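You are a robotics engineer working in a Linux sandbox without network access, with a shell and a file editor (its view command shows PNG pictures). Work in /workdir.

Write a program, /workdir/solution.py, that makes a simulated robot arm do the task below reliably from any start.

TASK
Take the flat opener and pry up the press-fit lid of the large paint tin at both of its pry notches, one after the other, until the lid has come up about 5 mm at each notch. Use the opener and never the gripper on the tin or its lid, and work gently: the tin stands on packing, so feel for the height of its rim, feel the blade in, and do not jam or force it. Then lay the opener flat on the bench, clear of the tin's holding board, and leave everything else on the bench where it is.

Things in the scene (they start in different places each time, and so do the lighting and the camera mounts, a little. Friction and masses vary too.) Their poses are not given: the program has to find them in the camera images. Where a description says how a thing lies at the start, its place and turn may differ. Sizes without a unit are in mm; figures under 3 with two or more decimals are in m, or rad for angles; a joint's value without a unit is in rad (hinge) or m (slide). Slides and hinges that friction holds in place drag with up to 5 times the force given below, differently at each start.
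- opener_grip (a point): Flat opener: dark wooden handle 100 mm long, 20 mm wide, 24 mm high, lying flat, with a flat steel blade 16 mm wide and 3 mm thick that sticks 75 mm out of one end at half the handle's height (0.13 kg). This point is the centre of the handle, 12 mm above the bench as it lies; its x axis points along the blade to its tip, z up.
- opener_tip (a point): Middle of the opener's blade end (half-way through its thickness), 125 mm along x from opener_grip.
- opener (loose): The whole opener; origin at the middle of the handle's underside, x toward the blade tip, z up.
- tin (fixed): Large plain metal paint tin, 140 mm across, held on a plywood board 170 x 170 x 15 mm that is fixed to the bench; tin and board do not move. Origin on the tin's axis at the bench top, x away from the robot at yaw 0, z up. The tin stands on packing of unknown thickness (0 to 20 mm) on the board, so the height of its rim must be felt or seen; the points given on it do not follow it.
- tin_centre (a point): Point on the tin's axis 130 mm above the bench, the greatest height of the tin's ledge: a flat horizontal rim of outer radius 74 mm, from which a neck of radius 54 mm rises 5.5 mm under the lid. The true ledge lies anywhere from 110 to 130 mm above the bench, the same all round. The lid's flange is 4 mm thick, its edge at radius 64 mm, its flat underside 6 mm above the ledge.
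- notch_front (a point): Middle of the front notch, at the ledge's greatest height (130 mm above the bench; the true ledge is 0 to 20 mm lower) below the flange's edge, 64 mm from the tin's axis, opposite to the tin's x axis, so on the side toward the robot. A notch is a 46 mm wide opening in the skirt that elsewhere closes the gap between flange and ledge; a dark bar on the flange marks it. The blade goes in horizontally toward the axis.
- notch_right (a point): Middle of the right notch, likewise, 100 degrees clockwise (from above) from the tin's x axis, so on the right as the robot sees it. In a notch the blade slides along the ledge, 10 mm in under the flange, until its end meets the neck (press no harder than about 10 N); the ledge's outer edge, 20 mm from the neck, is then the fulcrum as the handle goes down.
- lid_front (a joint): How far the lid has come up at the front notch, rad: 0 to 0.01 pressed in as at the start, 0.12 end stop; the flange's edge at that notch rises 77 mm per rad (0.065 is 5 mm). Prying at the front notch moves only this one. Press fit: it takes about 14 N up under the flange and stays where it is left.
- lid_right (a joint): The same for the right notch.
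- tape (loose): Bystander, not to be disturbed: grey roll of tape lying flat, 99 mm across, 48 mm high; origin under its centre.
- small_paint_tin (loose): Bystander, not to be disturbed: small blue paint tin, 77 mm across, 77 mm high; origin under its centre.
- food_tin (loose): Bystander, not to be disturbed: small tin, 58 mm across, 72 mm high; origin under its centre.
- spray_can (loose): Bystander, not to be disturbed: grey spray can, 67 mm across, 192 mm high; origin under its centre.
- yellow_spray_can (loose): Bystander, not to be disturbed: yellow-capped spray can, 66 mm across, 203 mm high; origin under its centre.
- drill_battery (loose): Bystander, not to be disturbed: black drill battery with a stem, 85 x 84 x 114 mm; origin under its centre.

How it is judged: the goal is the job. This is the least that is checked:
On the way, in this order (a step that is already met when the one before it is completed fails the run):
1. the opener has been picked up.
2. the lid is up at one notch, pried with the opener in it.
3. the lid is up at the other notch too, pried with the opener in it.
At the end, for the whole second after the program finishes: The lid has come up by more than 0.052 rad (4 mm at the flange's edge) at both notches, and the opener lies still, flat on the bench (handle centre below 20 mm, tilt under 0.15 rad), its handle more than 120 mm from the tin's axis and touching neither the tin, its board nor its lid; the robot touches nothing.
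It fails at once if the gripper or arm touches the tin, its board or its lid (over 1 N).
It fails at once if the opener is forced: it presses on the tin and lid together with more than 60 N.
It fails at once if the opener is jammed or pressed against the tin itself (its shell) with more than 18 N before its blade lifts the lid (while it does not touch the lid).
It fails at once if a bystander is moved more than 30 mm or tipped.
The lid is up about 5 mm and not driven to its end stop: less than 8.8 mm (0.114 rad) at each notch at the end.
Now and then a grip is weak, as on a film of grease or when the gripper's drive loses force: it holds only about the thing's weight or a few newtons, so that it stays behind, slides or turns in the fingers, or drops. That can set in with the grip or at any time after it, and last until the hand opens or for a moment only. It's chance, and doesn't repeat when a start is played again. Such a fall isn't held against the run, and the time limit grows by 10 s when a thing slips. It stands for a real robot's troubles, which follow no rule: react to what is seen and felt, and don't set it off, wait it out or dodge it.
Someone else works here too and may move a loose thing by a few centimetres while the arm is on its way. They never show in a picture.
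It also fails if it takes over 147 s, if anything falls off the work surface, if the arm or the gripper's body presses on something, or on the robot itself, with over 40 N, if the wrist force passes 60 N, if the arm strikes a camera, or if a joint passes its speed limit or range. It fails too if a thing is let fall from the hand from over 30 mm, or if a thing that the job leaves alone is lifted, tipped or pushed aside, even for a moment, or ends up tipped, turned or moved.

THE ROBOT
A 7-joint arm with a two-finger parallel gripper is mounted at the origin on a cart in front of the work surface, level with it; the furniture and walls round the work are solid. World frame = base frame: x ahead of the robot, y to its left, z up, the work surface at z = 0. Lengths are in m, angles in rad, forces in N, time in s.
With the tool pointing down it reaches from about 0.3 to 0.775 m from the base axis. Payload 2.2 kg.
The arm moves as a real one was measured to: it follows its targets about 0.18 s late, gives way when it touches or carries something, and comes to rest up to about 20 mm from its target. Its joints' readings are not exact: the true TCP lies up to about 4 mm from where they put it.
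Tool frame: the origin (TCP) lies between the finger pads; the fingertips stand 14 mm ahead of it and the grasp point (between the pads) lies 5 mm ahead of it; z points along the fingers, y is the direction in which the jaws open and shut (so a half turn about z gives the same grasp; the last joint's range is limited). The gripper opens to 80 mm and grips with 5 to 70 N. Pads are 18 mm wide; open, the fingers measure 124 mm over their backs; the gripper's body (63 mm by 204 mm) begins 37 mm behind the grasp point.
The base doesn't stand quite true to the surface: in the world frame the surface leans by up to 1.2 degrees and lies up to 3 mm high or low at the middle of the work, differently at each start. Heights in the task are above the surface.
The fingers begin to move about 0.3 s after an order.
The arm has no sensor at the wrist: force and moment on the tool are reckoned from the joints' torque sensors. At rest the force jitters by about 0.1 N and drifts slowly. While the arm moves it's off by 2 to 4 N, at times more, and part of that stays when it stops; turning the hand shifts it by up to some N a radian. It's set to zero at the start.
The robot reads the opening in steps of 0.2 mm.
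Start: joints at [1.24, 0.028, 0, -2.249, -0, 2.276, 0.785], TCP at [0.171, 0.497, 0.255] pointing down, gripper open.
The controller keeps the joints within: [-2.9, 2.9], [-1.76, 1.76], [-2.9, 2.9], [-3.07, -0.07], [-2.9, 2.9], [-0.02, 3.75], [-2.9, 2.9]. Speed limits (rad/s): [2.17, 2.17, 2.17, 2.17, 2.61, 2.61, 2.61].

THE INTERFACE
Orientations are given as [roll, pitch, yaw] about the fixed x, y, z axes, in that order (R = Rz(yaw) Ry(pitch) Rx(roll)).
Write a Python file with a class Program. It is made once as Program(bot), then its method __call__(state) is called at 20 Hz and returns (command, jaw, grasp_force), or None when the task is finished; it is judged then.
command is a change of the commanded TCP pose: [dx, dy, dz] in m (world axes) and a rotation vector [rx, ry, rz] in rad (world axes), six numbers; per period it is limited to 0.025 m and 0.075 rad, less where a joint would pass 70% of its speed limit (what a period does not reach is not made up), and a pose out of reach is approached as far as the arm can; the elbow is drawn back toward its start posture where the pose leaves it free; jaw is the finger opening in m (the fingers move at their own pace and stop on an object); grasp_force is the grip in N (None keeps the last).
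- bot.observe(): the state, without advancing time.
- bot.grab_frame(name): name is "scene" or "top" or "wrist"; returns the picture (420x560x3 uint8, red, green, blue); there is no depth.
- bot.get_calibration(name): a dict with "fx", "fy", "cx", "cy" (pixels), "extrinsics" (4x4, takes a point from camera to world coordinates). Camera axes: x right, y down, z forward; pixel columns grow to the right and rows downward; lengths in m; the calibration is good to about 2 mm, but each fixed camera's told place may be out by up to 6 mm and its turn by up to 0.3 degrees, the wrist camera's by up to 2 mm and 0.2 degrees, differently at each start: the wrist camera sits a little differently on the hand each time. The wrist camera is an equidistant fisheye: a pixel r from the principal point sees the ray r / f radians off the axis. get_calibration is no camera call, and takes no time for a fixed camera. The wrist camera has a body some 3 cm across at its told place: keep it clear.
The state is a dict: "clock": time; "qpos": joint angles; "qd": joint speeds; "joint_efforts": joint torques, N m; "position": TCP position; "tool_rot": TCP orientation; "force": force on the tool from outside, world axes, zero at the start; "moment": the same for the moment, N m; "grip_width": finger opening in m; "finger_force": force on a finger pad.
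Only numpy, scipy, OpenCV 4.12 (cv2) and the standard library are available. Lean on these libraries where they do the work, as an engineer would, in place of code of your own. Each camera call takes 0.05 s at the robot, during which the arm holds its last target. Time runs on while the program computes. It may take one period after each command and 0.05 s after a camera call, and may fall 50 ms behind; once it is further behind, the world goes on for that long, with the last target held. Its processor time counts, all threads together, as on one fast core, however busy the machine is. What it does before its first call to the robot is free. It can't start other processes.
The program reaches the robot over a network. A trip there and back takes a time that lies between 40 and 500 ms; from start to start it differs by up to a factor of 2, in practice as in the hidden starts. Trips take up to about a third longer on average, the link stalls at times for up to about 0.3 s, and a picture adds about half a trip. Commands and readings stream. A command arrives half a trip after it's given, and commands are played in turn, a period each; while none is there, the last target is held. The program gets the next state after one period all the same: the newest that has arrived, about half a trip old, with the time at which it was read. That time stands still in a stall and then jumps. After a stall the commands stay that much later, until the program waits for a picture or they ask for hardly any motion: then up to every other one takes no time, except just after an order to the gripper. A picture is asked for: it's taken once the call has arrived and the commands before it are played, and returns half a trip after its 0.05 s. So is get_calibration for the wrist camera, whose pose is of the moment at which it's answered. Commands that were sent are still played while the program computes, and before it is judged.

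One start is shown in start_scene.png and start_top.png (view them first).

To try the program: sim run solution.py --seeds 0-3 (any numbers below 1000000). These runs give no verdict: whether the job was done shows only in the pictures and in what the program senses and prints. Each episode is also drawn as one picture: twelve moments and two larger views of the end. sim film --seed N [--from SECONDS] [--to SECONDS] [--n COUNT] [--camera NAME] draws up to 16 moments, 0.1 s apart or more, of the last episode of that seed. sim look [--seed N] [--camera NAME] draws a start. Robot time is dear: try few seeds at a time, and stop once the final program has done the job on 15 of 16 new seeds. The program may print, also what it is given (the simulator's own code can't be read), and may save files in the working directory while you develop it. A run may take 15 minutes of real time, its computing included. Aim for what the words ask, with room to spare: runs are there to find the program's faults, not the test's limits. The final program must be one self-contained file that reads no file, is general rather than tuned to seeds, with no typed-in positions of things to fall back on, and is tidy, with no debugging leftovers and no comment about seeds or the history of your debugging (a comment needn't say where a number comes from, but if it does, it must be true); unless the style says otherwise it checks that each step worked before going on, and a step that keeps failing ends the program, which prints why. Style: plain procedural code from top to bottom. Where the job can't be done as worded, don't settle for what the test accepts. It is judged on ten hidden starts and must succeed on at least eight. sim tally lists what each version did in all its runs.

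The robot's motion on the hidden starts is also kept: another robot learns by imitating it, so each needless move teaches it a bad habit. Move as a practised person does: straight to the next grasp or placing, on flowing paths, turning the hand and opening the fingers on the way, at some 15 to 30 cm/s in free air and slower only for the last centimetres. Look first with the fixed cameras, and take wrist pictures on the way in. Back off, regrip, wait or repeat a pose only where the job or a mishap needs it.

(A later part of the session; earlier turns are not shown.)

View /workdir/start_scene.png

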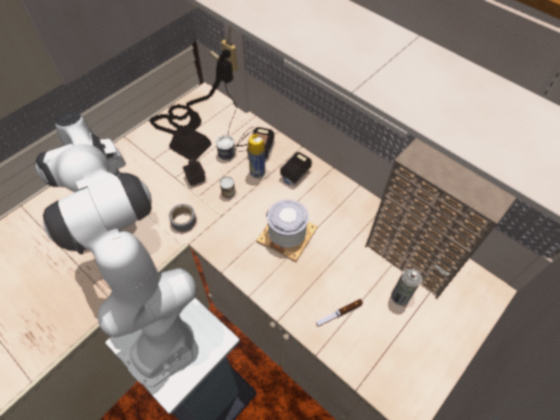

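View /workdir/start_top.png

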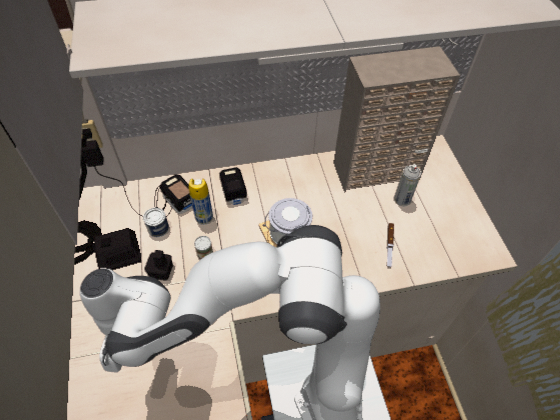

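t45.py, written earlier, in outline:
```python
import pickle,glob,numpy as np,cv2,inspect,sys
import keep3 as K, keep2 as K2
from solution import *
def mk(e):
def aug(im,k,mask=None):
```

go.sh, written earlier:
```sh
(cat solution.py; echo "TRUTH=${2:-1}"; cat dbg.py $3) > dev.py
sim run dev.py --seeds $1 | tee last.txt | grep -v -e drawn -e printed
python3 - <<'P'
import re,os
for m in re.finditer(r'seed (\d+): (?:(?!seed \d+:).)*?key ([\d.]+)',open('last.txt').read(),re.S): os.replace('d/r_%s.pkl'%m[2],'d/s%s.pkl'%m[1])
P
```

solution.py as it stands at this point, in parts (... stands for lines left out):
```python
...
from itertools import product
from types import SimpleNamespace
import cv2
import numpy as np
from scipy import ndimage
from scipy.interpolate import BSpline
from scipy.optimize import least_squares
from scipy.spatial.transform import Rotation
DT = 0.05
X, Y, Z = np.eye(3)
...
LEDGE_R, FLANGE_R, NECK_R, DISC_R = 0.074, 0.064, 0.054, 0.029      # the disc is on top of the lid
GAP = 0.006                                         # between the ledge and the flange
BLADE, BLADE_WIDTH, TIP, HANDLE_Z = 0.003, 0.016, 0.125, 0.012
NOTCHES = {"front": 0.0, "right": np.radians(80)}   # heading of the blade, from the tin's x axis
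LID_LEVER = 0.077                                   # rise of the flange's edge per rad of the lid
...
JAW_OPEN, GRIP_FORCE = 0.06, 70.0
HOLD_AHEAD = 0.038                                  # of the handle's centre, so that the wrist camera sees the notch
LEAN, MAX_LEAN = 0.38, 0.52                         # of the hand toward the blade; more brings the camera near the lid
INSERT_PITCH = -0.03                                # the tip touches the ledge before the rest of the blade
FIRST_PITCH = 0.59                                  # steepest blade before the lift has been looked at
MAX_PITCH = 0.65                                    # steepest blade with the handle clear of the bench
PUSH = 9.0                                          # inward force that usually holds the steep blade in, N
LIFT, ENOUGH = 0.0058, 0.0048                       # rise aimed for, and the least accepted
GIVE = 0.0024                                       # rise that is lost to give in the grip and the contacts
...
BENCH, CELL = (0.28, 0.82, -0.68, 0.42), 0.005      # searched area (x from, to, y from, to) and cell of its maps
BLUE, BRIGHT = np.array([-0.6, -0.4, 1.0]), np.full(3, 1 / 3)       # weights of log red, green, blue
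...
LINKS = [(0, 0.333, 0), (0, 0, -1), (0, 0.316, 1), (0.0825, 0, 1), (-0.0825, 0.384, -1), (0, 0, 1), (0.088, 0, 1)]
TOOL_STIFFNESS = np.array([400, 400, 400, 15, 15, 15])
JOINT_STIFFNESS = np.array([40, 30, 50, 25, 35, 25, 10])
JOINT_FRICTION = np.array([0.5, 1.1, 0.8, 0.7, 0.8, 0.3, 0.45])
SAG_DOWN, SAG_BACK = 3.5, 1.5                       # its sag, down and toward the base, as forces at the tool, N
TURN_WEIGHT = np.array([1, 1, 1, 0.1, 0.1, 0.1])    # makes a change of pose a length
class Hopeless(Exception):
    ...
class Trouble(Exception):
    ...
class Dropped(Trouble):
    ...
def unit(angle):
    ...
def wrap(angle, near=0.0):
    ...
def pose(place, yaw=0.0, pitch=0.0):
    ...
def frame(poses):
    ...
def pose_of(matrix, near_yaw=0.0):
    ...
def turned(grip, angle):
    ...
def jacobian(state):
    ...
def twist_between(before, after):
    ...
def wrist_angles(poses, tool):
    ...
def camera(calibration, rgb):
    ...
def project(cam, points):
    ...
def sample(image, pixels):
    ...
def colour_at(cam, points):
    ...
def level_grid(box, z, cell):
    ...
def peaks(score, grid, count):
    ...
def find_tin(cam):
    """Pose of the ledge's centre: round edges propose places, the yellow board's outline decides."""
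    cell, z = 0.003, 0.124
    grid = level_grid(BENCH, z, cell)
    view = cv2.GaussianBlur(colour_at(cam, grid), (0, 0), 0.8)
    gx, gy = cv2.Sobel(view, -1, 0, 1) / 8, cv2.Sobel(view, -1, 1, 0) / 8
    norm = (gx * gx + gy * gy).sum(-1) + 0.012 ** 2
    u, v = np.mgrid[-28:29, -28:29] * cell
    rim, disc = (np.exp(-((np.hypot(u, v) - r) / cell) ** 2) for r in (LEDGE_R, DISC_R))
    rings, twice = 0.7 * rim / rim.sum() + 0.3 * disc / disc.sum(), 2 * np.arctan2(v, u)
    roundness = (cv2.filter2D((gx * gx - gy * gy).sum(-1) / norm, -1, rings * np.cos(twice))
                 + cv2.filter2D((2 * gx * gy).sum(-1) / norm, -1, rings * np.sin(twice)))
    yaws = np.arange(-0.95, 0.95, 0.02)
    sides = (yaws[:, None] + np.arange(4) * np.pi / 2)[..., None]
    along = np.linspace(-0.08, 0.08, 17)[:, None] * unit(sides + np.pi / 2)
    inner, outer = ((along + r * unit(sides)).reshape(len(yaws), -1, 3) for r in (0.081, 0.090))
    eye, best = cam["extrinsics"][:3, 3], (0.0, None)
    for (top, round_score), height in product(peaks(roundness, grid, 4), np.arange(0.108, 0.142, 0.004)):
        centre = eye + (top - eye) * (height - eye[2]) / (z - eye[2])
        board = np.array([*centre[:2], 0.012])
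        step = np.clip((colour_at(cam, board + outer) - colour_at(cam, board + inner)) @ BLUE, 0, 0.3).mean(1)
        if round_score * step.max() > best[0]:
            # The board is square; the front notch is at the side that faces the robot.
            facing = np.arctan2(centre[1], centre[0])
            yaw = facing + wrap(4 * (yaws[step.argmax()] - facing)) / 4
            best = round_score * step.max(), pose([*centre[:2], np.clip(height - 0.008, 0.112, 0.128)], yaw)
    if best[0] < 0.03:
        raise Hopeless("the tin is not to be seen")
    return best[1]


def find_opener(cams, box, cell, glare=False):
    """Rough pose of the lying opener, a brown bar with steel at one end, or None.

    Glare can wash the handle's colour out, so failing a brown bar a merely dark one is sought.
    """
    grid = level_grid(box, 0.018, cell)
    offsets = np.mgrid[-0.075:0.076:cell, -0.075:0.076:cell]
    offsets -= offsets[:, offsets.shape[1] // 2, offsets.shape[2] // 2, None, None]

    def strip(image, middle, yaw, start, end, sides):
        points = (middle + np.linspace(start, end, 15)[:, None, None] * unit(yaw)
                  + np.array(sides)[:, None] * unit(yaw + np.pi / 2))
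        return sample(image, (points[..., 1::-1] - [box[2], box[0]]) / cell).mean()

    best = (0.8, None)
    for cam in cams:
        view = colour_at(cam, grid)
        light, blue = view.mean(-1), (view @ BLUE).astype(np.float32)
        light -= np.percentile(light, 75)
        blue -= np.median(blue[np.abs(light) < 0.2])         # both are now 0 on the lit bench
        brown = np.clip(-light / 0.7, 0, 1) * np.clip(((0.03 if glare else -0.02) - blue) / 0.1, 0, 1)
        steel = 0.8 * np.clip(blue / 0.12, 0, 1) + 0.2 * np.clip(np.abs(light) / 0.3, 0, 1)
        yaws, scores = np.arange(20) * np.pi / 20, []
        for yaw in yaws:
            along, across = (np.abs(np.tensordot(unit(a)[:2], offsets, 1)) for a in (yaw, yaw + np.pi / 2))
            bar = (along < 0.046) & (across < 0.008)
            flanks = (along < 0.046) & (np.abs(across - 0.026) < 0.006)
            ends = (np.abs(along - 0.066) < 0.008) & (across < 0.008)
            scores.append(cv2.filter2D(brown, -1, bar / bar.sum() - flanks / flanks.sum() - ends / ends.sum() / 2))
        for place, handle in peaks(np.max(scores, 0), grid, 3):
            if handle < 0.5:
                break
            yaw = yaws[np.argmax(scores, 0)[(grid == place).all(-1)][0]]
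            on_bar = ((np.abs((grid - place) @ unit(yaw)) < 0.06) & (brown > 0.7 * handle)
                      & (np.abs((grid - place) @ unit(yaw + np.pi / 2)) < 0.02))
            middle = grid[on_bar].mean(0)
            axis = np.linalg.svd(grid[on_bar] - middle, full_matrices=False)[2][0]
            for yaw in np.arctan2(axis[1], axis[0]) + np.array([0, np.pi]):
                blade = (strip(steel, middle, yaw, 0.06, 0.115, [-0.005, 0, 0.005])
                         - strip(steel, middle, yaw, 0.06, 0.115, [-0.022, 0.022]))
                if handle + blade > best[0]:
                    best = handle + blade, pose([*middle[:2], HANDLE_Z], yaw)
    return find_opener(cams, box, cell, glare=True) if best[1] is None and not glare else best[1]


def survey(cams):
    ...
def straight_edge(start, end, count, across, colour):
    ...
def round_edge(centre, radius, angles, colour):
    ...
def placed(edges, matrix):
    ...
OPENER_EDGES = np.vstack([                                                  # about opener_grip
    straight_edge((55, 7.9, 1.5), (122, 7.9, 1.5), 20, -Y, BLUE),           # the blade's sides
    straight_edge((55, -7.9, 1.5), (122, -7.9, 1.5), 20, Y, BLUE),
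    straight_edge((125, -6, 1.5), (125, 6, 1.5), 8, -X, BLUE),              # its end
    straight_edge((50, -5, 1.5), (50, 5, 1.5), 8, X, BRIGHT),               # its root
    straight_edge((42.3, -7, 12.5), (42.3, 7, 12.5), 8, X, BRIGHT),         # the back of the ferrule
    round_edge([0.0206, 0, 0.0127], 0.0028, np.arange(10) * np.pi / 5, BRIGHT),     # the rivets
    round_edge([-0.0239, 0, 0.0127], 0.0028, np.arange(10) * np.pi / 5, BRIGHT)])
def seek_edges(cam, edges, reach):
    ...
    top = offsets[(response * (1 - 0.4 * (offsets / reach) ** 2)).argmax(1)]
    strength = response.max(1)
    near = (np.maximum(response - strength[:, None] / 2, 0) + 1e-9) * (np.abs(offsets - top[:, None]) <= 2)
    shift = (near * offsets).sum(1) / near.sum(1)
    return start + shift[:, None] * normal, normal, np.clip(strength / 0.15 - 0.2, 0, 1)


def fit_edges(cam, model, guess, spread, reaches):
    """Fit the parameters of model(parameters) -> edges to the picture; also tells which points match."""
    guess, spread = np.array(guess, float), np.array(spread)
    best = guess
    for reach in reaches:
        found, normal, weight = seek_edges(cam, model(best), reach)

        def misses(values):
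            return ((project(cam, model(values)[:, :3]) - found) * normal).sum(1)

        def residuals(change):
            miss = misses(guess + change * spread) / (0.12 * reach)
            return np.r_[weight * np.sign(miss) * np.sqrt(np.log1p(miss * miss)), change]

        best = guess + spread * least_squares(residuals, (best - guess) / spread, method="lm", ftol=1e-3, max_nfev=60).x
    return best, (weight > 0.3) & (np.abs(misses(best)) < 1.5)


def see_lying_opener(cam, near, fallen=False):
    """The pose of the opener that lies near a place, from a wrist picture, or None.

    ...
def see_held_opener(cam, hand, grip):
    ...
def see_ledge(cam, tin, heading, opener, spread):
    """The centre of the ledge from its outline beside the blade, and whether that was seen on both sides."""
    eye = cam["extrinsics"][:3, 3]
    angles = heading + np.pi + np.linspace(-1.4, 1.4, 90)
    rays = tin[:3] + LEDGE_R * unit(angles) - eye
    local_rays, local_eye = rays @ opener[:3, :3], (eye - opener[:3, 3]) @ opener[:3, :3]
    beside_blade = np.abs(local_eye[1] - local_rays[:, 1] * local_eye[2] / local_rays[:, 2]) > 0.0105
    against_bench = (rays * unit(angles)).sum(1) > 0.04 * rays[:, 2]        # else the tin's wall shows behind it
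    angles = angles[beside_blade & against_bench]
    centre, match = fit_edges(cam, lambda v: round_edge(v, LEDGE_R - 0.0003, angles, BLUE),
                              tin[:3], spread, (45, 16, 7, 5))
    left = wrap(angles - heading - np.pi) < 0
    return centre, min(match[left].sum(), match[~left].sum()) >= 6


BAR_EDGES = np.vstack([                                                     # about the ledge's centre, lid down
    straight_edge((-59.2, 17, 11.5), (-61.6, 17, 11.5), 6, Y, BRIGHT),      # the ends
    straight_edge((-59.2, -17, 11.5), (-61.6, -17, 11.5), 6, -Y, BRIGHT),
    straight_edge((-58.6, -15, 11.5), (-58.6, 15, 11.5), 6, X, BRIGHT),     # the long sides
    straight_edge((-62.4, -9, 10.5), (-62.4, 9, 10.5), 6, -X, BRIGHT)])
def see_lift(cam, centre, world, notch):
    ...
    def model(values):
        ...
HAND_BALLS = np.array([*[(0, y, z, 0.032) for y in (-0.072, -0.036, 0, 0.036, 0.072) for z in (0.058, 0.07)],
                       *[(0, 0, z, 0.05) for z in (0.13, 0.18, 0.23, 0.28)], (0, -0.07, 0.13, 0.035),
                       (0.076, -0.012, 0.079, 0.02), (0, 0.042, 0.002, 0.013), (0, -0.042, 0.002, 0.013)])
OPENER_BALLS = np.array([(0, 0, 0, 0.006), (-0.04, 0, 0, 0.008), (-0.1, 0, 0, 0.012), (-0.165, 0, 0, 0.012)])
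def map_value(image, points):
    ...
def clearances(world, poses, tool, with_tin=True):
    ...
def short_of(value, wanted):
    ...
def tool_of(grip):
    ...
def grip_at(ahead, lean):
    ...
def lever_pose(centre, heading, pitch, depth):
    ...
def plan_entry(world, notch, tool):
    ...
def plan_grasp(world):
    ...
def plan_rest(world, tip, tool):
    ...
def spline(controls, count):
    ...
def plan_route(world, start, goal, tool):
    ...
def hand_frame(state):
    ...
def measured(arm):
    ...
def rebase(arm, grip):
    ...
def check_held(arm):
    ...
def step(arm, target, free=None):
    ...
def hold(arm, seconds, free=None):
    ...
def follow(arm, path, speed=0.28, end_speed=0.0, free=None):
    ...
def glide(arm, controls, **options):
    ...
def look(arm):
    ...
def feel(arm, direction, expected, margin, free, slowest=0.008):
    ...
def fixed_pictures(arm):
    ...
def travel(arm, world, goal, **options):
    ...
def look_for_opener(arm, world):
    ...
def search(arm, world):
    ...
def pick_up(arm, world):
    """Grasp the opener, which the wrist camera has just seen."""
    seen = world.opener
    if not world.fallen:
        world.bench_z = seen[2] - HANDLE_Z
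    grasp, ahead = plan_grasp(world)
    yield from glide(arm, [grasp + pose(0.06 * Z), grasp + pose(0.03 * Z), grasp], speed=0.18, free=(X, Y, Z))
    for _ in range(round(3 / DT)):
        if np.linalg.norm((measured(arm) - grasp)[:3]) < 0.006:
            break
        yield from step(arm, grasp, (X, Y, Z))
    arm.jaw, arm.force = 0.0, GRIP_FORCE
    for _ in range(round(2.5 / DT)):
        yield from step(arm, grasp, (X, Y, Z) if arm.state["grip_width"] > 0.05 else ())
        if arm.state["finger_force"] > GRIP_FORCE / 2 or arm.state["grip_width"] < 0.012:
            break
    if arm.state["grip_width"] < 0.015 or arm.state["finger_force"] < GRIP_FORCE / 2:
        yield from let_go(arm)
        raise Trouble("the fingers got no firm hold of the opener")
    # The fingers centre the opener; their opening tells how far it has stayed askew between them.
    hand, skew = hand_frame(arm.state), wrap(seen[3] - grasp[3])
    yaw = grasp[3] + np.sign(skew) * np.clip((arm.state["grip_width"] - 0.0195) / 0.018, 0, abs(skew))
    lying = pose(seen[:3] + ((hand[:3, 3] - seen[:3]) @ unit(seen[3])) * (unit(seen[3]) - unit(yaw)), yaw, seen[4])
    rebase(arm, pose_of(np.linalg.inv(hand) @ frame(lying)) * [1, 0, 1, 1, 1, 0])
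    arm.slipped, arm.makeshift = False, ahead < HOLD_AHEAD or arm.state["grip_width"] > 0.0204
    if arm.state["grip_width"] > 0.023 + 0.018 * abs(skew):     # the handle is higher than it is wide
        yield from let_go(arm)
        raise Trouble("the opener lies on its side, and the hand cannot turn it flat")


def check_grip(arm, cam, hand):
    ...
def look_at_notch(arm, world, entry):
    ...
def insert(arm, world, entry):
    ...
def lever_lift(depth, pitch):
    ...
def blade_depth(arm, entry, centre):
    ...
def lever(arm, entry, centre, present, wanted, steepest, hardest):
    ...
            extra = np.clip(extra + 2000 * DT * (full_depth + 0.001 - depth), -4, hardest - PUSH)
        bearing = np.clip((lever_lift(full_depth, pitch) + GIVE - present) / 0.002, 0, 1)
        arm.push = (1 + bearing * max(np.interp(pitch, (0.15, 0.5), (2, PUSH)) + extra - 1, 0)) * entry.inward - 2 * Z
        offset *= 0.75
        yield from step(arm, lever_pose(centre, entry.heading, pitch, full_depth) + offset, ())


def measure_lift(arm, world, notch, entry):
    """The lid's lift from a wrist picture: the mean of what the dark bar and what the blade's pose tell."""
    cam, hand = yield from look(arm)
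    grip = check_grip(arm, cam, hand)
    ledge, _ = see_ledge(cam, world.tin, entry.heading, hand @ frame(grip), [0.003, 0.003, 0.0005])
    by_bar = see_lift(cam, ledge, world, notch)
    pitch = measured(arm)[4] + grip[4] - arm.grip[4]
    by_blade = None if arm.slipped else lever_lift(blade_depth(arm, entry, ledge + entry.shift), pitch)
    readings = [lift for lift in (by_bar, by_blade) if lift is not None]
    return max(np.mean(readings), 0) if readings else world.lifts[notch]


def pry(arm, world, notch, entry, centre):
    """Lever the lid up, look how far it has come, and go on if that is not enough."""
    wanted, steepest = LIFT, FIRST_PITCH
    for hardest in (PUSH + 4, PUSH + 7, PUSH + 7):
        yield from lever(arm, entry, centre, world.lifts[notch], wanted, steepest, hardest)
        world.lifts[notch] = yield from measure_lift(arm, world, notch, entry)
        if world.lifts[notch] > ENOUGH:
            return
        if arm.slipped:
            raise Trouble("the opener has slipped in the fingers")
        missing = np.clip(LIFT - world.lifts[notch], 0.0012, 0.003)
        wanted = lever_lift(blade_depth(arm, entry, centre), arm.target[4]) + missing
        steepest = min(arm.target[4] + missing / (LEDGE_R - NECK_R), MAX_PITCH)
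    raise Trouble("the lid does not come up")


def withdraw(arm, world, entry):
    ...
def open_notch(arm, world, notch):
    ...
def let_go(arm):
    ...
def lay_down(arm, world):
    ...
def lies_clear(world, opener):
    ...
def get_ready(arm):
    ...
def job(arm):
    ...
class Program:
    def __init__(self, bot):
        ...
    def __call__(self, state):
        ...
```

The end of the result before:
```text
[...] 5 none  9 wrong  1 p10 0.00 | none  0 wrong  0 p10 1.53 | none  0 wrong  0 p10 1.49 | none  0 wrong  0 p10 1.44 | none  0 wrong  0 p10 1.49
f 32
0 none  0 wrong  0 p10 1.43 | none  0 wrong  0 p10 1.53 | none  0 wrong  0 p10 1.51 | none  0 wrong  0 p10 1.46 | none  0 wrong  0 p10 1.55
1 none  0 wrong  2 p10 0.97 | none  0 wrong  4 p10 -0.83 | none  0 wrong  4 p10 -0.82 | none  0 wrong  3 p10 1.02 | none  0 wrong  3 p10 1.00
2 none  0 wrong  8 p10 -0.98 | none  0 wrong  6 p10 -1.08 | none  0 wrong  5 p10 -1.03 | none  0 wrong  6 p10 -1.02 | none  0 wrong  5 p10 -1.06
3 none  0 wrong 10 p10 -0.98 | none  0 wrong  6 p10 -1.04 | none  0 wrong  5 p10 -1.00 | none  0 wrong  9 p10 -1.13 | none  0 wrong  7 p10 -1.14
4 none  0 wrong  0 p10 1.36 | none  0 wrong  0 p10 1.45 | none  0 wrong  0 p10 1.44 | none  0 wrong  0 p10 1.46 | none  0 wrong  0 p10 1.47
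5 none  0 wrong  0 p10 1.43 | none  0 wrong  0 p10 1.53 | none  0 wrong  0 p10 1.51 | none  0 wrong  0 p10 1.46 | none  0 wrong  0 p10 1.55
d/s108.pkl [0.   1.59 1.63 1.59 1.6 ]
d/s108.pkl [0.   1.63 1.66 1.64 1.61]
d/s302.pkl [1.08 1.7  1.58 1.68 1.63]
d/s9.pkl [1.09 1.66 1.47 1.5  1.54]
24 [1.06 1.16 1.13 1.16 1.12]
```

```bash
cd /workdir && python3 - <<'E'
s=open('keep3.py').read()
def rep(a,b):
    global s
    assert s.count(a)==1,a
    s=s.replace(a,b)
a=s.index('def find_opener');b=s.index('    grid = level_grid(box, 0.018, cell)')
s=s[:a]+'''def find_opener(cams, box, cell):
    """Rough pose of the lying opener, a brown bar with steel at one end, or None.

    Colours are judged against the bench close by, since light and shade tint it differently.
    """
'''+s[b:]
rep("    return find_opener(cams, box, cell, glare=True) if best[1] is None and not glare else best[1]\n","    return best[1]\n")
a=s.index("        light, blue = view.mean(-1)");b=s.index("        yaws, scores")
s=s[:a]+'''        light, blue = view.mean(-1), (view @ BLUE).astype(np.float32)
        darker, browner = (cv2.morphologyEx(image, cv2.MORPH_BLACKHAT, close_by) for image in (light, blue))
        lighter, bluer = (cv2.morphologyEx(image, cv2.MORPH_TOPHAT, close_by) for image in (light, blue))
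        brown = np.clip(darker / 0.45, 0, 1) * np.clip(browner / 0.12, 0, 1)
        steel = 0.8 * np.clip(bluer / 0.12, 0, 1) + 0.2 * np.clip((darker + lighter) / 0.3, 0, 1)
'''+s[b:]
rep("    offsets -= offsets[:, offsets.shape[1] // 2, offsets.shape[2] // 2, None, None]\n","""    offsets -= offsets[:, offsets.shape[1] // 2, offsets.shape[2] // 2, None, None]
    close_by = cv2.getStructuringElement(cv2.MORPH_ELLIPSE, (round(0.045 / cell) | 1,) * 2)
""")
open('solution.py','w').write(s)
E
cat > t46.py <<'E'
import pickle,numpy as np,cv2,inspect
import solution as S,keep2 as K2
from solution import *
src=inspect.getsource(S.find_opener).replace("                if handle + blade > best[0]:","                LOG.append((handle,blade,*middle[:2],yaw,[c is cam for c in cams].index(True)))\n                if handle + blade > best[0]:")
g=dict(vars(S),LOG=[]);exec(src,g)
def aug(im,k):
    im=im.astype(float)
    if k==0: return im
    w=np.percentile(im[40:350].reshape(-1,3),70,axis=0)
    return np.clip(im*290/w.max()*[1,1,.95],0,255)*.55
for i,d in enumerate(pickle.load(open('d/all.pkl','rb'))):
    ref=K2.find_opener([camera(d[c+'_cal'],d[c]) for c in('scene','top')],BENCH,.004);o=''
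    for k in(0,1):
        g['LOG'].clear();g['find_opener']([camera(d[c+'_cal'],aug(d[c],k)) for c in('scene','top')],BENCH,.004)
        L=np.array(g['LOG']);s=L[:,0]+L[:,1];near=np.linalg.norm(L[:,2:4]-ref[:2],axis=1)<.035;al=abs(wrap(L[:,4]-ref[3]))<.3
        m=lambda q:s[q].max() if q.any() else 0
        o+='  | true %.2f %.2f flip %.2f other %.2f'%(m(near&al&(L[:,5]==0)),m(near&al&(L[:,5]==1)),m(near&~al),m(~near))
        if m(~near)>.8: o+=str(L[~near][s[~near].argmax()].round(2))
    print(i,o,'bench',np.percentile(d['top'][40:350].reshape(-1,3),[70,95],axis=0)[:,0])
E
python3 t46.py; python3 t44.py | awk '{print}' | cut -c1-90 | grep -v "(84, 36) \[[ -0.]*\]"
```

```text
0   | true 1.73 1.72 flip 0.94 other 0.93[0.64 0.3  0.75 0.37 4.02 0.  ]  | true 1.20 1.09 flip 0.94 other 0.84[0.61 0.23 0.75 0.37 4.02 0.  ] bench [172. 241.]
1   | true 1.84 1.78 flip 0.97 other 0.75  | true 1.48 1.22 flip 0.95 other 0.81[0.63 0.17 0.54 0.07 1.27 1.  ] bench [180. 235.]
2   | true 1.68 1.77 flip 1.02 other 0.71  | true 1.06 1.07 flip 1.16 other 0.71 bench [180. 235.]
3   | true 1.80 1.78 flip 0.95 other 0.71  | true 1.45 1.12 flip 0.96 other 0.67 bench [178. 239.]
4   | true 1.72 1.62 flip 1.01 other 1.00[0.66 0.34 0.48 0.38 1.84 1.  ]  | true 1.21 1.09 flip 0.99 other 0.83[0.73 0.09 0.48 0.38 1.85 1.  ] bench [166. 218.]
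5   | true 1.43 1.46 flip 0.98 other 0.84[ 0.68  0.16  0.55  0.1  -1.57  1.  ]  | true 1.25 1.01 flip 0.98 other 0.71 bench [189. 240.]
6   | true 1.62 1.30 flip 1.00 other 0.85[ 0.66  0.18  0.56  0.2  -1.51  1.  ]  | true 1.01 0.99 flip 0.99 other 1.00[ 0.66  0.35  0.56  0.19 -1.49  1.  ] bench [177. 234.]
7   | true 1.53 1.59 flip 0.94 other 0.82[0.61 0.22 0.56 0.05 4.41 1.  ]  | true 1.12 1.06 flip 0.97 other 0.95[0.76 0.19 0.42 0.37 2.06 1.  ] bench [211. 239.]
8   | true 1.52 1.49 flip 0.97 other 0.62  | true 1.11 0.97 flip 0.97 other 0.96[0.64 0.33 0.35 0.39 3.17 0.  ] bench [190. 239.]
9   | true 1.61 1.69 flip 1.01 other 0.81[ 0.67  0.14  0.79  0.31 -0.15  1.  ]  | true 1.28 1.42 flip 0.99 other 0.93[0.64 0.28 0.77 0.3  0.48 0.  ] bench [172. 245.]
10   | true 1.80 1.72 flip 1.01 other 0.74  | true 1.43 0.83 flip 1.03 other 0.73 bench [199. 234.]
11   | true 1.73 1.72 flip 0.96 other 1.12[0.66 0.46 0.79 0.24 3.19 1.  ]  | true 1.61 0.97 flip 0.96 other 0.98[0.57 0.41 0.78 0.24 3.2  1.  ] bench [151. 227.]
12   | true 1.80 1.70 flip 1.06 other 0.87[0.69 0.18 0.54 0.08 1.67 1.  ]  | true 1.58 0.99 flip 1.01 other 0.98[0.66 0.32 0.54 0.08 1.62 1.  ] bench [181. 246.]
13   | true 1.77 1.71 flip 0.99 other 0.77  | true 1.35 0.97 flip 0.99 other 0.77 bench [188. 233.]
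14   | true 1.77 1.81 flip 0.99 other 0.59  | true 1.26 1.09 flip 1.04 other 0.56 bench [180. 236.]
15   | true 1.39 1.16 flip 0.94 other 0.71  | true 0.91 0.99 flip 0.96 other 0.72 bench [184. 239.]
16   | true 1.62 1.37 flip 1.00 other 0.83[ 0.69  0.14  0.59 -0.12  1.57  1.  ]  | true 0.96 1.02 flip 1.03 other 0.87[ 0.65  0.22  0.59 -0.11  1.52  1.  ] bench [174. 243.]
17   | true 1.70 1.63 flip 0.99 other 0.82[ 0.73  0.09  0.53  0.02 -1.58  0.  ]  | true 1.19 1.08 flip 0.99 other 0.79 bench [162. 224.]
18   | true 1.72 1.73 flip 1.05 other 0.66  | true 1.56 1.10 flip 1.13 other 0.83[0.52 0.31 0.76 0.15 2.07 1.  ] bench [161. 231.]
19   | true 1.81 1.78 flip 1.04 other 0.68  | true 1.65 1.18 flip 1.02 other 0.66 bench [176. 230.]
20   | true 1.77 0.00 flip 0.96 other 1.04[0.59 0.44 0.79 0.31 3.74 0.  ]  | true 1.56 0.73 flip 0.97 other 1.07[0.79 0.28 0.53 0.06 4.75 1.  ] bench [163. 204.]
21   | true 1.65 1.57 flip 0.95 other 0.68  | true 1.13 1.07 flip 1.04 other 0.72 bench [198. 246.]
22   | true 1.66 1.38 flip 0.97 other 1.08[ 0.64  0.44  0.56 -0.01  1.31  1.  ]  | true 1.52 1.07 flip 0.96 other 0.98[ 0.61  0.37  0.57  0.03 -1.58  1.  ] bench [218. 242.]
23   | true 1.81 1.80 flip 0.99 other 0.76  | true 1.75 1.61 flip 0.95 other 0.76 bench [157. 213.]
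24   | true 1.16 0.99 flip 1.04 other 0.69  | true 1.03 0.84 flip 1.02 other 0.78 bench [179. 232.]
25   | true 1.73 1.63 flip 1.02 other 0.80[ 0.72  0.09  0.5   0.07 -1.68  0.  ]  | true 1.62 1.00 flip 1.02 other 0.79 bench [170. 242.]
26   | true 1.67 1.60 flip 1.18 other 0.98[0.6  0.37 0.74 0.36 1.   0.  ]  | true 1.14 0.78 flip 1.37 other 0.79 bench [178. 232.]
27   | true 1.73 1.61 flip 1.08 other 0.78  | true 1.16 1.05 flip 1.31 other 0.68 bench [168. 235.]
28   | true 1.73 1.57 flip 0.98 other 0.68  | true 1.54 1.04 flip 1.05 other 0.85[0.62 0.23 0.58 0.04 1.44 1.  ] bench [174. 244.]
29   | true 1.77 1.68 flip 0.97 other 1.04[0.65 0.39 0.79 0.27 0.01 1.  ]  | true 1.57 1.02 flip 0.96 other 0.99[0.71 0.28 0.46 0.38 1.81 1.  ] bench [194. 230.]
30   | true 1.84 1.87 flip 1.02 other 0.66  | true 1.79 1.80 flip 1.03 other 0.66 bench [152. 226.]
31   | true 1.66 1.34 flip 1.02 other 0.63  | true 1.21 0.98 flip 1.02 other 0.63 bench [167. 246.]
d/s106.pkl (84, 36) [-0.   0.   0.  -0.1]  | 0.0  | 0.1
d/s106.pkl (84, 36) [-0.   0.  -0.  -0.1]  | 0.1  | 0.1
d/s108.pkl (83, 36) new  | 0.1  | 0.3
d/s12.pkl (38, 18) None
d/s12.pkl (43, 21) [ 0.1 -0.  -0.3  0.6]  | None  | None
d/s12.pkl (42, 19) [-0.  -0.  -0.  -0.1]  | None  | None
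d/s12.pkl (40, 20) None
d/s22.pkl (51, 28) [ 0.  0. -0.  0.]  | 0.5  | 1.3
d/s29.pkl (83, 36) [0. 0. 0. 0.]  | 0.0  | 0.1
d/s3.pkl (84, 36) [ 0.   0.   0.  -0.1]  | 0.1  | 0.0
d/s302.pkl (79, 36) [-0. -0.  0.  0.]  | 0.0  | None
d/s31.pkl (35, 13) None
d/s31.pkl (43, 22) [-0.   0.1 -0.5 -2.1]  | 3.3  | None
d/s31.pkl (47, 23) new  | None  | None
d/s31.pkl (38, 22) None
d/s41.pkl (82, 34) [0. 0. 0. 0.]  | 0.2  | 0.6
d/s43.pkl (48, 28) [ 0. -0. -0.  0.]  | 0.3  | 0.9
d/s43.pkl (58, 35) [0. 0. 0. 0.]  | 0.8  | 1.5
d/s5.pkl (83, 36) [0. 0. 0. 0.]  | 0.0  | 0.0
d/s6.pkl (84, 36) [0.  0.  0.  0.1]  | 0.0  | 0.0
d/s9.pkl (84, 36) [   0.     0.     0.  6283.2]  | 0.1  | 0.1
[-10.   4.   2.] [-1. -0.  0.] [-0. -0.  0.] [0. 3. 0.] [-0. -0. -0.] [-1.  1.  1.] [-0. -
```

```bash
cd /workdir && python3 - <<'E'
s=open('solution.py').read()
def rep(a,b):
    global s
    assert s.count(a)==1,a
    s=s.replace(a,b)
rep("    best = (0.8, None)\n    for cam in cams:","    finds = []\n    for cam in cams:")
rep('''                if handle + blade > best[0]:
                    best = handle + blade, pose([*middle[:2], HANDLE_Z], yaw)
    return best[1]
''','''                if handle + blade > 0.8:
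                    finds.append((handle + blade - 0.8, pose([*middle[:2], HANDLE_Z], yaw)))

    def support(find):          # pictures that agree add up
        return find[0] + sum(score for score, other in finds if np.linalg.norm((other - find[1])[:2]) < 0.03
                             and abs(wrap(other[3] - find[1][3])) < 0.3)

    return max(finds, key=support)[1] if finds else None
''')
rep('''    grasp, ahead = plan_grasp(world)
''','''    grasp, ahead = plan_grasp(world)
    if abs(grasp[3] - arm.target[3]) > 0.8:         # so wide a turn needs a planned route
        yield from travel(arm, world, grasp + pose(0.095 * Z, 0, -grasp[4]))
''')
open('solution.py','w').write(s)
E
awk 'length>120' solution.py
cat > t47.py <<'E'
import t45,numpy as np,solution as S,multiprocessing as mp,cv2
def v(*a):
    r=S.find_opener(*a);return (1,r)
t45.V[:]=[v];C=t45.C
cv2.setNumThreads(0)
R=np.array(mp.get_context('fork').Pool(4).map(t45.one,C))[...,0]
for kind in 'wf':
    r=R[[c[0]==kind for c in C]];print(kind,len(r),'none',(r==0).sum(0),'wrong',(r<0).sum(0))
E
OMP_NUM_THREADS=1 python3 t47.py | grep -v skip; sim run solution.py --seeds 302,108
```

```text
w 56 none [0 0 0 0 0 0] wrong [0 0 0 3 0 0]
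f 32 none [0 0 0 0 0 0] wrong [0 4 5 5 0 0]
seed 302: ran (24.05 s, 0.43 s of it while the program computed)
  peaks (forces smoothed over 0.04 s; joint_speed as a share of its limit): {'wrist_N': 5.41, 'joint_speed': 0.39}; upsets: ['opener was moved 35 mm at 4.9 s']
  printed:
    At 12.8 s: the tin's rim is not where it was expected.
    At 14.3 s: the tin's rim is not where it was expected.
    At 15.9 s: the tin's rim is not where it was expected.
    Giving up: the tin's rim is not where it was expected.
seed 108: ran (45.66 s, 0.37 s of it while the program computed)
  peaks (forces smoothed over 0.04 s; joint_speed as a share of its limit): {'wrist_N': 8.17, 'joint_speed': 0.52}; upsets: ['opener was moved 27 mm at 5.4 s']
  printed:
    Done. The lid is up by 4.9 mm (front), 5.4 mm (right)
seed 108 drawn, picture: /workdir/pics/film_100_108.png
seed 302 drawn, picture: /workdir/pics/film_100_302.png
2 run
```

```bash
cd /workdir && cat > stop2.py <<'E'
_lan=look_at_notch
def look_at_notch(arm,w,e):
    try: yield from _lan(arm,w,e)
    except Trouble: pass
    raise Hopeless('stop')
_fp=fixed_pictures
def fixed_pictures(arm):
    c=_fp(arm);pickle.dump(c,open('/workdir/d/fixed302.pkl','wb'));return c
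E
cp d/s302.pkl d/s1302.pkl; sh go.sh 302 0 stop2.py 2>&1 | head -4
cat > t48.py <<'E'
import pickle,numpy as np,cv2
from solution import *
L,P=pickle.load(open('d/s302.pkl','rb'));p=P[-1];cam=camera(p['cal'],p['im']);print(p['tin'],L[-1]['tin'])
im=p['im'].copy()
for t,c in((p['tin'],(255,0,0)),(L[-1]['tin'],(0,255,0))):
    for q in project(cam,t[:3]+LEDGE_R*unit(np.linspace(0,6.28,120))): cv2.circle(im,tuple(q.round().astype(int).tolist()),1,c,-1)
b=np.repeat(np.clip(128+500*(cam['log']@BLUE+.1),0,255)[...,None],3,-1)
F=pickle.load(open('d/fixed302.pkl','rb'))
cv2.imwrite('z.png',np.vstack([np.hstack([im,b]),np.hstack([np.exp(c['log'])-8 for c in F])]).clip(0,255).astype('u1')[...,::-1])
E
python3 t48.py
```

View /workdir/z.png

```text
seed 302: ran (14.32 s, 0.37 s of it while the program computed)
  peaks (forces smoothed over 0.04 s; joint_speed as a share of its limit): {'wrist_N': 3.33, 'joint_speed': 0.39}; upsets: ['opener was moved 35 mm at 4.9 s']
    HOPELESS stop
    done at 12.8 lag 12
[ 0.53706659  0.06625845  0.124      -0.13        0.          0.        ] [ 0.53763013  0.06741773  0.13191383 -0.13        0.          0.        ]
```

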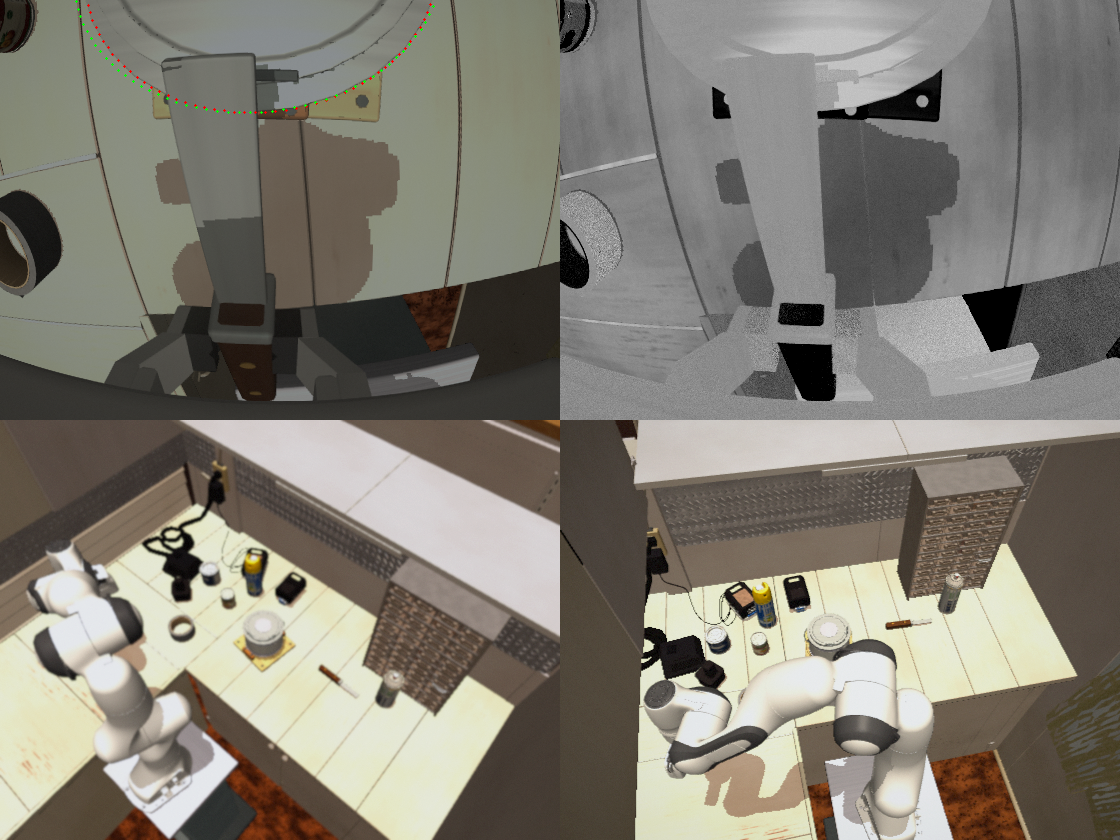

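```bash
cd /workdir && cat > t49.py <<'E'
import pickle,glob,numpy as np,cv2
import solution as S
from solution import *
np.set_printoptions(precision=2,suppress=True,linewidth=220)
L,P=pickle.load(open('d/s302.pkl','rb'));p=P[-1];cam=camera(p['cal'],p['im']);t=L[-1]['tin']
for a in np.linspace(-1.4,1.4,21):
    u=unit(t[3]+np.pi+a);q=np.array([[t[:3]+r*u for r in np.linspace(.070,.079,10)]])
    c=colour_at(cam,q)[0];print('%.2f'%a,project(cam,q)[0,4].round(),(np.exp(c[[0,-1]])-8).round().ravel(),(c@BLUE),c.mean(-1)-c.mean(-1)[-1])
cv2.imwrite('z.png',cv2.resize((p['im'][:160].astype(float)*2.2-130).clip(0,255).astype('u1'),None,fx=2.5,fy=2.5)[...,::-1])
E
python3 t49.py
```

View /workdir/z.png

```text
-1.40 [ 73. -18.] [104. 101.  88. 127. 132. 116.] [-0.14 -0.2  -0.15 -0.1  -0.1  -0.09 -0.1  -0.1  -0.1  -0.1 ] [-0.23 -0.59 -0.08  0.   -0.    0.   -0.01  0.    0.    0.  ]
-1.26 [76.  3.] [128. 133. 118. 128. 133. 117.] [-0.09 -0.1  -0.18 -0.19 -0.1  -0.1  -0.1  -0.1  -0.1  -0.1 ] [ 0.   -0.   -0.61 -0.17 -0.01 -0.    0.   -0.   -0.    0.  ]
-1.12 [83. 22.] [120. 123. 112. 130. 135. 120.] [-0.07 -0.09 -0.09 -0.09 -0.1  -0.19 -0.2  -0.1  -0.09 -0.09] [-0.07 -0.    0.    0.   -0.01 -0.76 -0.16 -0.    0.01  0.  ]
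-0.98 [93. 41.] [118. 118. 111. 121. 121. 108.] [-0.06 -0.08 -0.08 -0.08 -0.09 -0.08 -0.08 -0.08 -0.09 -0.11] [-0.01  0.1   0.1   0.1   0.11  0.11  0.11  0.11  0.1   0.  ]
-0.84 [107.  59.] [124. 124. 117. 135. 139. 125.] [-0.06 -0.06 -0.07 -0.07 -0.07 -0.08 -0.08 -0.09 -0.08 -0.08] [-0.08 -0.16 -0.    0.    0.    0.    0.    0.   -0.    0.  ]
-0.70 [124.  74.] [123. 124. 116. 136. 140. 127.] [-0.06 -0.06 -0.09 -0.08 -0.08 -0.08 -0.08 -0.08 -0.08 -0.08] [-0.1  -0.11 -0.01 -0.01 -0.   -0.   -0.    0.   -0.    0.  ]
-0.56 [144.  88.] [133. 134. 124. 137. 142. 127.] [-0.07 -0.06 -0.07 -0.08 -0.08 -0.08 -0.08 -0.08 -0.09 -0.09] [-0.04 -0.04 -0.19  0.01  0.   -0.   -0.    0.   -0.    0.  ]
-0.42 [168.  99.] [114. 115. 107. 137. 130.  91.] [-0.07 -0.06 -0.06 -0.07 -0.06 -0.05 -0.24 -0.34 -0.35 -0.36] [-0.05 -0.05 -0.04 -0.06 -0.19 -0.46 -0.26  0.02  0.01  0.  ]
-0.28 [194. 106.] [115. 116. 108. 113. 113. 106.] [-0.06 -0.06 -0.06 -0.06 -0.06 -0.05 -0.05 -0.06 -0.06 -0.06] [ 0.02  0.01 -0.    0.   -0.   -0.    0.   -0.01  0.    0.  ]
-0.14 [221. 111.] [118. 118. 111. 118. 119. 110.] [-0.06 -0.06 -0.06 -0.06 -0.06 -0.06 -0.06 -0.06 -0.07 -0.06] [ 0.   -0.   -0.01 -0.01 -0.   -0.01 -0.    0.   -0.01  0.  ]
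0.00 [250. 112.] [113. 114. 106. 115. 116. 107.] [-0.06 -0.06 -0.07 -0.06 -0.07 -0.07 -0.07 -0.06 -0.07 -0.07] [-0.01 -0.01 -0.01 -0.   -0.   -0.01 -0.01  0.   -0.01  0.  ]
0.14 [280. 110.] [ 87.  91.  86. 106.  95.  83.] [-0.03  0.02  0.03  0.02 -0.4  -0.43 -0.39 -0.28 -0.18 -0.18] [-0.07  0.28  0.37  0.37 -0.43 -0.41 -0.5  -0.62 -0.    0.  ]
0.28 [308. 104.] [137. 142. 144. 109. 101.  80.] [ 0.03  0.03  0.02  0.01 -0.33 -0.33 -0.33 -0.31 -0.33 -0.26] [ 0.36  0.35  0.36  0.35 -0.24  0.18  0.2   0.22  0.2   0.  ]
0.42 [336.  95.] [138. 142. 140. 136. 130.  93.] [ 0.    0.01  0.    0.02 -0.13 -0.34 -0.34 -0.34 -0.34 -0.34] [ 0.16  0.16  0.15  0.16 -0.36  0.    0.   -0.   -0.    0.  ]
0.56 [361.  83.] [137. 142. 135. 136. 126.  90.] [-0.03 -0.03 -0.03 -0.05 -0.28 -0.31 -0.32 -0.35 -0.37 -0.35] [ 0.17  0.17  0.16  0.14 -0.02  0.06  0.05  0.01 -0.02  0.  ]
0.70 [384.  68.] [128. 129. 121. 138. 142. 129.] [-0.06 -0.06 -0.06 -0.06 -0.09 -0.09 -0.08 -0.08 -0.08 -0.07] [-0.08 -0.07 -0.06 -0.09 -0.04 -0.01 -0.01 -0.01 -0.01  0.  ]
0.84 [403.  51.] [132. 133. 124. 135. 140. 124.] [-0.06 -0.06 -0.06 -0.06 -0.1  -0.1  -0.09 -0.09 -0.1  -0.09] [-0.02 -0.02 -0.03 -0.04 -0.   -0.   -0.   -0.    0.    0.  ]
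0.98 [419.  32.] [125. 126. 117. 133. 138. 121.] [-0.06 -0.06 -0.06 -0.07 -0.08 -0.09 -0.09 -0.09 -0.09 -0.1 ] [-0.06 -0.05 -0.06 -0.14  0.01  0.01  0.    0.01  0.01  0.  ]
1.12 [430.  12.] [117. 118. 110. 130. 135. 117.] [-0.06 -0.06 -0.06 -0.1  -0.11 -0.1  -0.11 -0.11 -0.11 -0.11] [-0.09 -0.1  -0.1  -0.09  0.01  0.01  0.01  0.01  0.01  0.  ]
1.26 [438.  -9.] [123. 124. 116. 122. 124. 108.] [-0.06 -0.09 -0.1  -0.1  -0.09 -0.1  -0.09 -0.1  -0.11 -0.12] [0.03 0.03 0.08 0.07 0.08 0.07 0.08 0.07 0.07 0.  ]
1.40 [442. -31.] [130. 134. 117.  84.  78.  67.] [-0.11 -0.1  -0.09 -0.1  -0.1  -0.1  -0.1  -0.11 -0.19 -0.18] [ 0.47  0.47  0.47  0.47  0.47  0.46  0.47  0.45 -0.53  0.  ]
```

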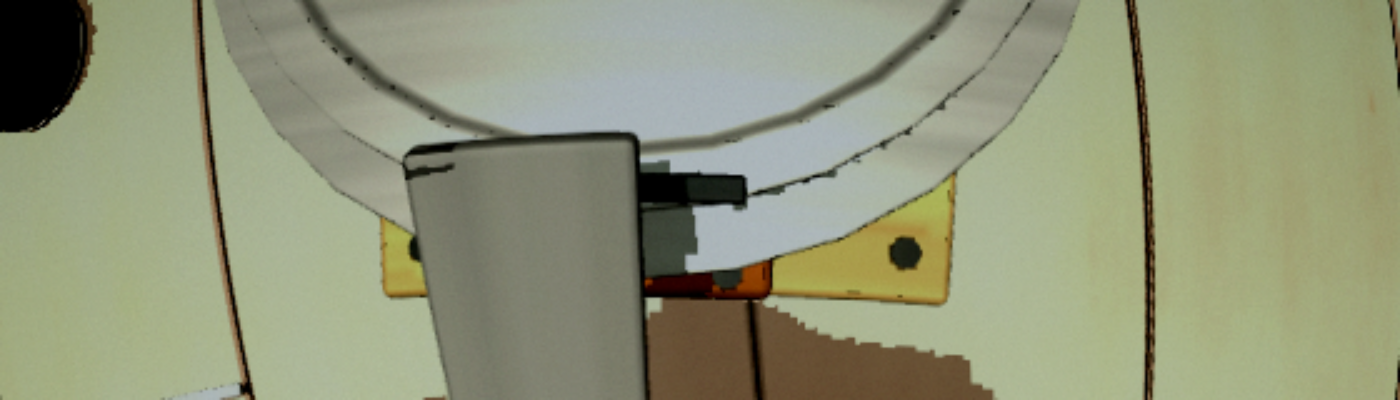

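```bash
cd /workdir && cp solution.py keep4.py && python3 - <<'E'
s=open('solution.py').read()
def rep(a,b):
    global s
    assert s.count(a)==1,a
    s=s.replace(a,b)
rep('''def fit_edges(cam, model, guess, spread, reaches):''','''def fit_edges(cam, model, guess, spread, reaches, start=None):''')
rep("    best = guess\n    for reach in reaches:","    best = guess if start is None else start\n    for reach in reaches:")
rep('''    centre, match = fit_edges(cam, lambda v: round_edge(v, LEDGE_R - 0.0003, angles, BLUE),
                              tin[:3], spread, (45, 16, 7, 5))
''','''    # Against an overexposed bench the outline is faint: it is sought as a whole, and amplified for the fit.
    shifts = np.arange(-10, 11) * 0.0015
    centres = tin[:3] + np.array(list(product(shifts, shifts, shifts[np.abs(shifts) < 2 * spread[2]])))
    blue = (cv2.medianBlur(cam["log"], 5) @ BLUE).astype(np.float32)
    inside, outside = (sample(blue, project(cam, centres[:, None] + (LEDGE_R + d) * unit(angles[::2])))
                       for d in (-0.0015, 0.001))
    steps = inside - outside
    best = (np.sign(steps) * np.log1p(np.abs(steps) / 0.01)).sum(1).argmax()
    colour = BLUE * 0.1 / np.clip(np.percentile(steps[best], 30), 0.025, 0.1)
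    centre, match = fit_edges(cam, lambda v: round_edge(v, LEDGE_R - 0.0003, angles, colour),
                              tin[:3], spread, (9, 6, 5), centres[best])
''')
open('solution.py','w').write(s)
E
cat > t50.py <<'E'
import pickle,glob,numpy as np,cv2,time
import solution as S,keep4 as K
from solution import *
cv2.setNumThreads(0)
np.set_printoptions(precision=1,suppress=True,linewidth=220)
M=[]
for mod in(S,K):
    def f(*a,fe=mod.fit_edges):
        r=fe(*a);M.append('%d/%d'%(r[1].sum(),len(r[1])));return r
    mod.fit_edges=f
def aug(im,g):
    w=np.percentile(im[20:250].reshape(-1,3),75,axis=0)
    return np.clip(im*g/w.max(),0,255)*.55+np.random.default_rng(0).normal(0,.5,im.shape).clip(-2,2)+2
T=[];B=np.zeros((2,3),int)
for fn in sorted(glob.glob('d/s*.pkl')):
    L,P=pickle.load(open(fn,'rb'))
    for p in P:
        if 'look_at_notch' in p['tag'] or 'measure_lift' in p['tag']:
            cam=camera(p['cal'],p['im']);g=K.see_held_opener(cam,p['hand'],p['grip'])
            if g is None: continue
            op=p['hand']@frame(g);h=np.arctan2(op[1,0],op[0,0]);sp=[.01]*3 if 'look_at' in p['tag'] else [.003,.003,.0005]
            M.clear();t=time.process_time();a,oa=S.see_ledge(cam,p['tin'],h,op,sp);T.append(time.process_time()-t);b,ob=K.see_ledge(cam,p['tin'],h,op,sp)
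            o='%-12s %s %s %s %s d %s from prior %s'%(fn,'N' if sp[2]>.005 else 'L',oa,ob,M,(a-b)*1e3,(a-p['tin'][:3])*1e3)
            bad=not oa or np.abs(a-b).max()>.0005
            for j,gn in enumerate((280,310,340)):
                c=camera(p['cal'],aug(p['im'],gn))
                for i,m in enumerate((S,K)):
                    r,ok=m.see_ledge(c,p['tin'],h,op,sp);B[i,j]+=(not ok and sp[2]>.005) or np.abs(r-a).max()>.003
            if bad: print(o)
print(len(T),np.max(T),B)
E
OMP_NUM_THREADS=1 python3 t50.py
```

```text
Traceback (most recent call last):
  File "/workdir/t50.py", line 26, in <module>
    c=camera(p['cal'],aug(p['im'],gn))
                      ~~~^^^^^^^^^^^^
  File "/workdir/t50.py", line 13, in aug
    return np.clip(im*g/w.max(),0,255)*.55+np.random.default_rng(0).normal(0,.5,im.shape).clip(-2,2)+2
                   ~~^~
OverflowError: Python integer 280 out of bounds for uint8
```

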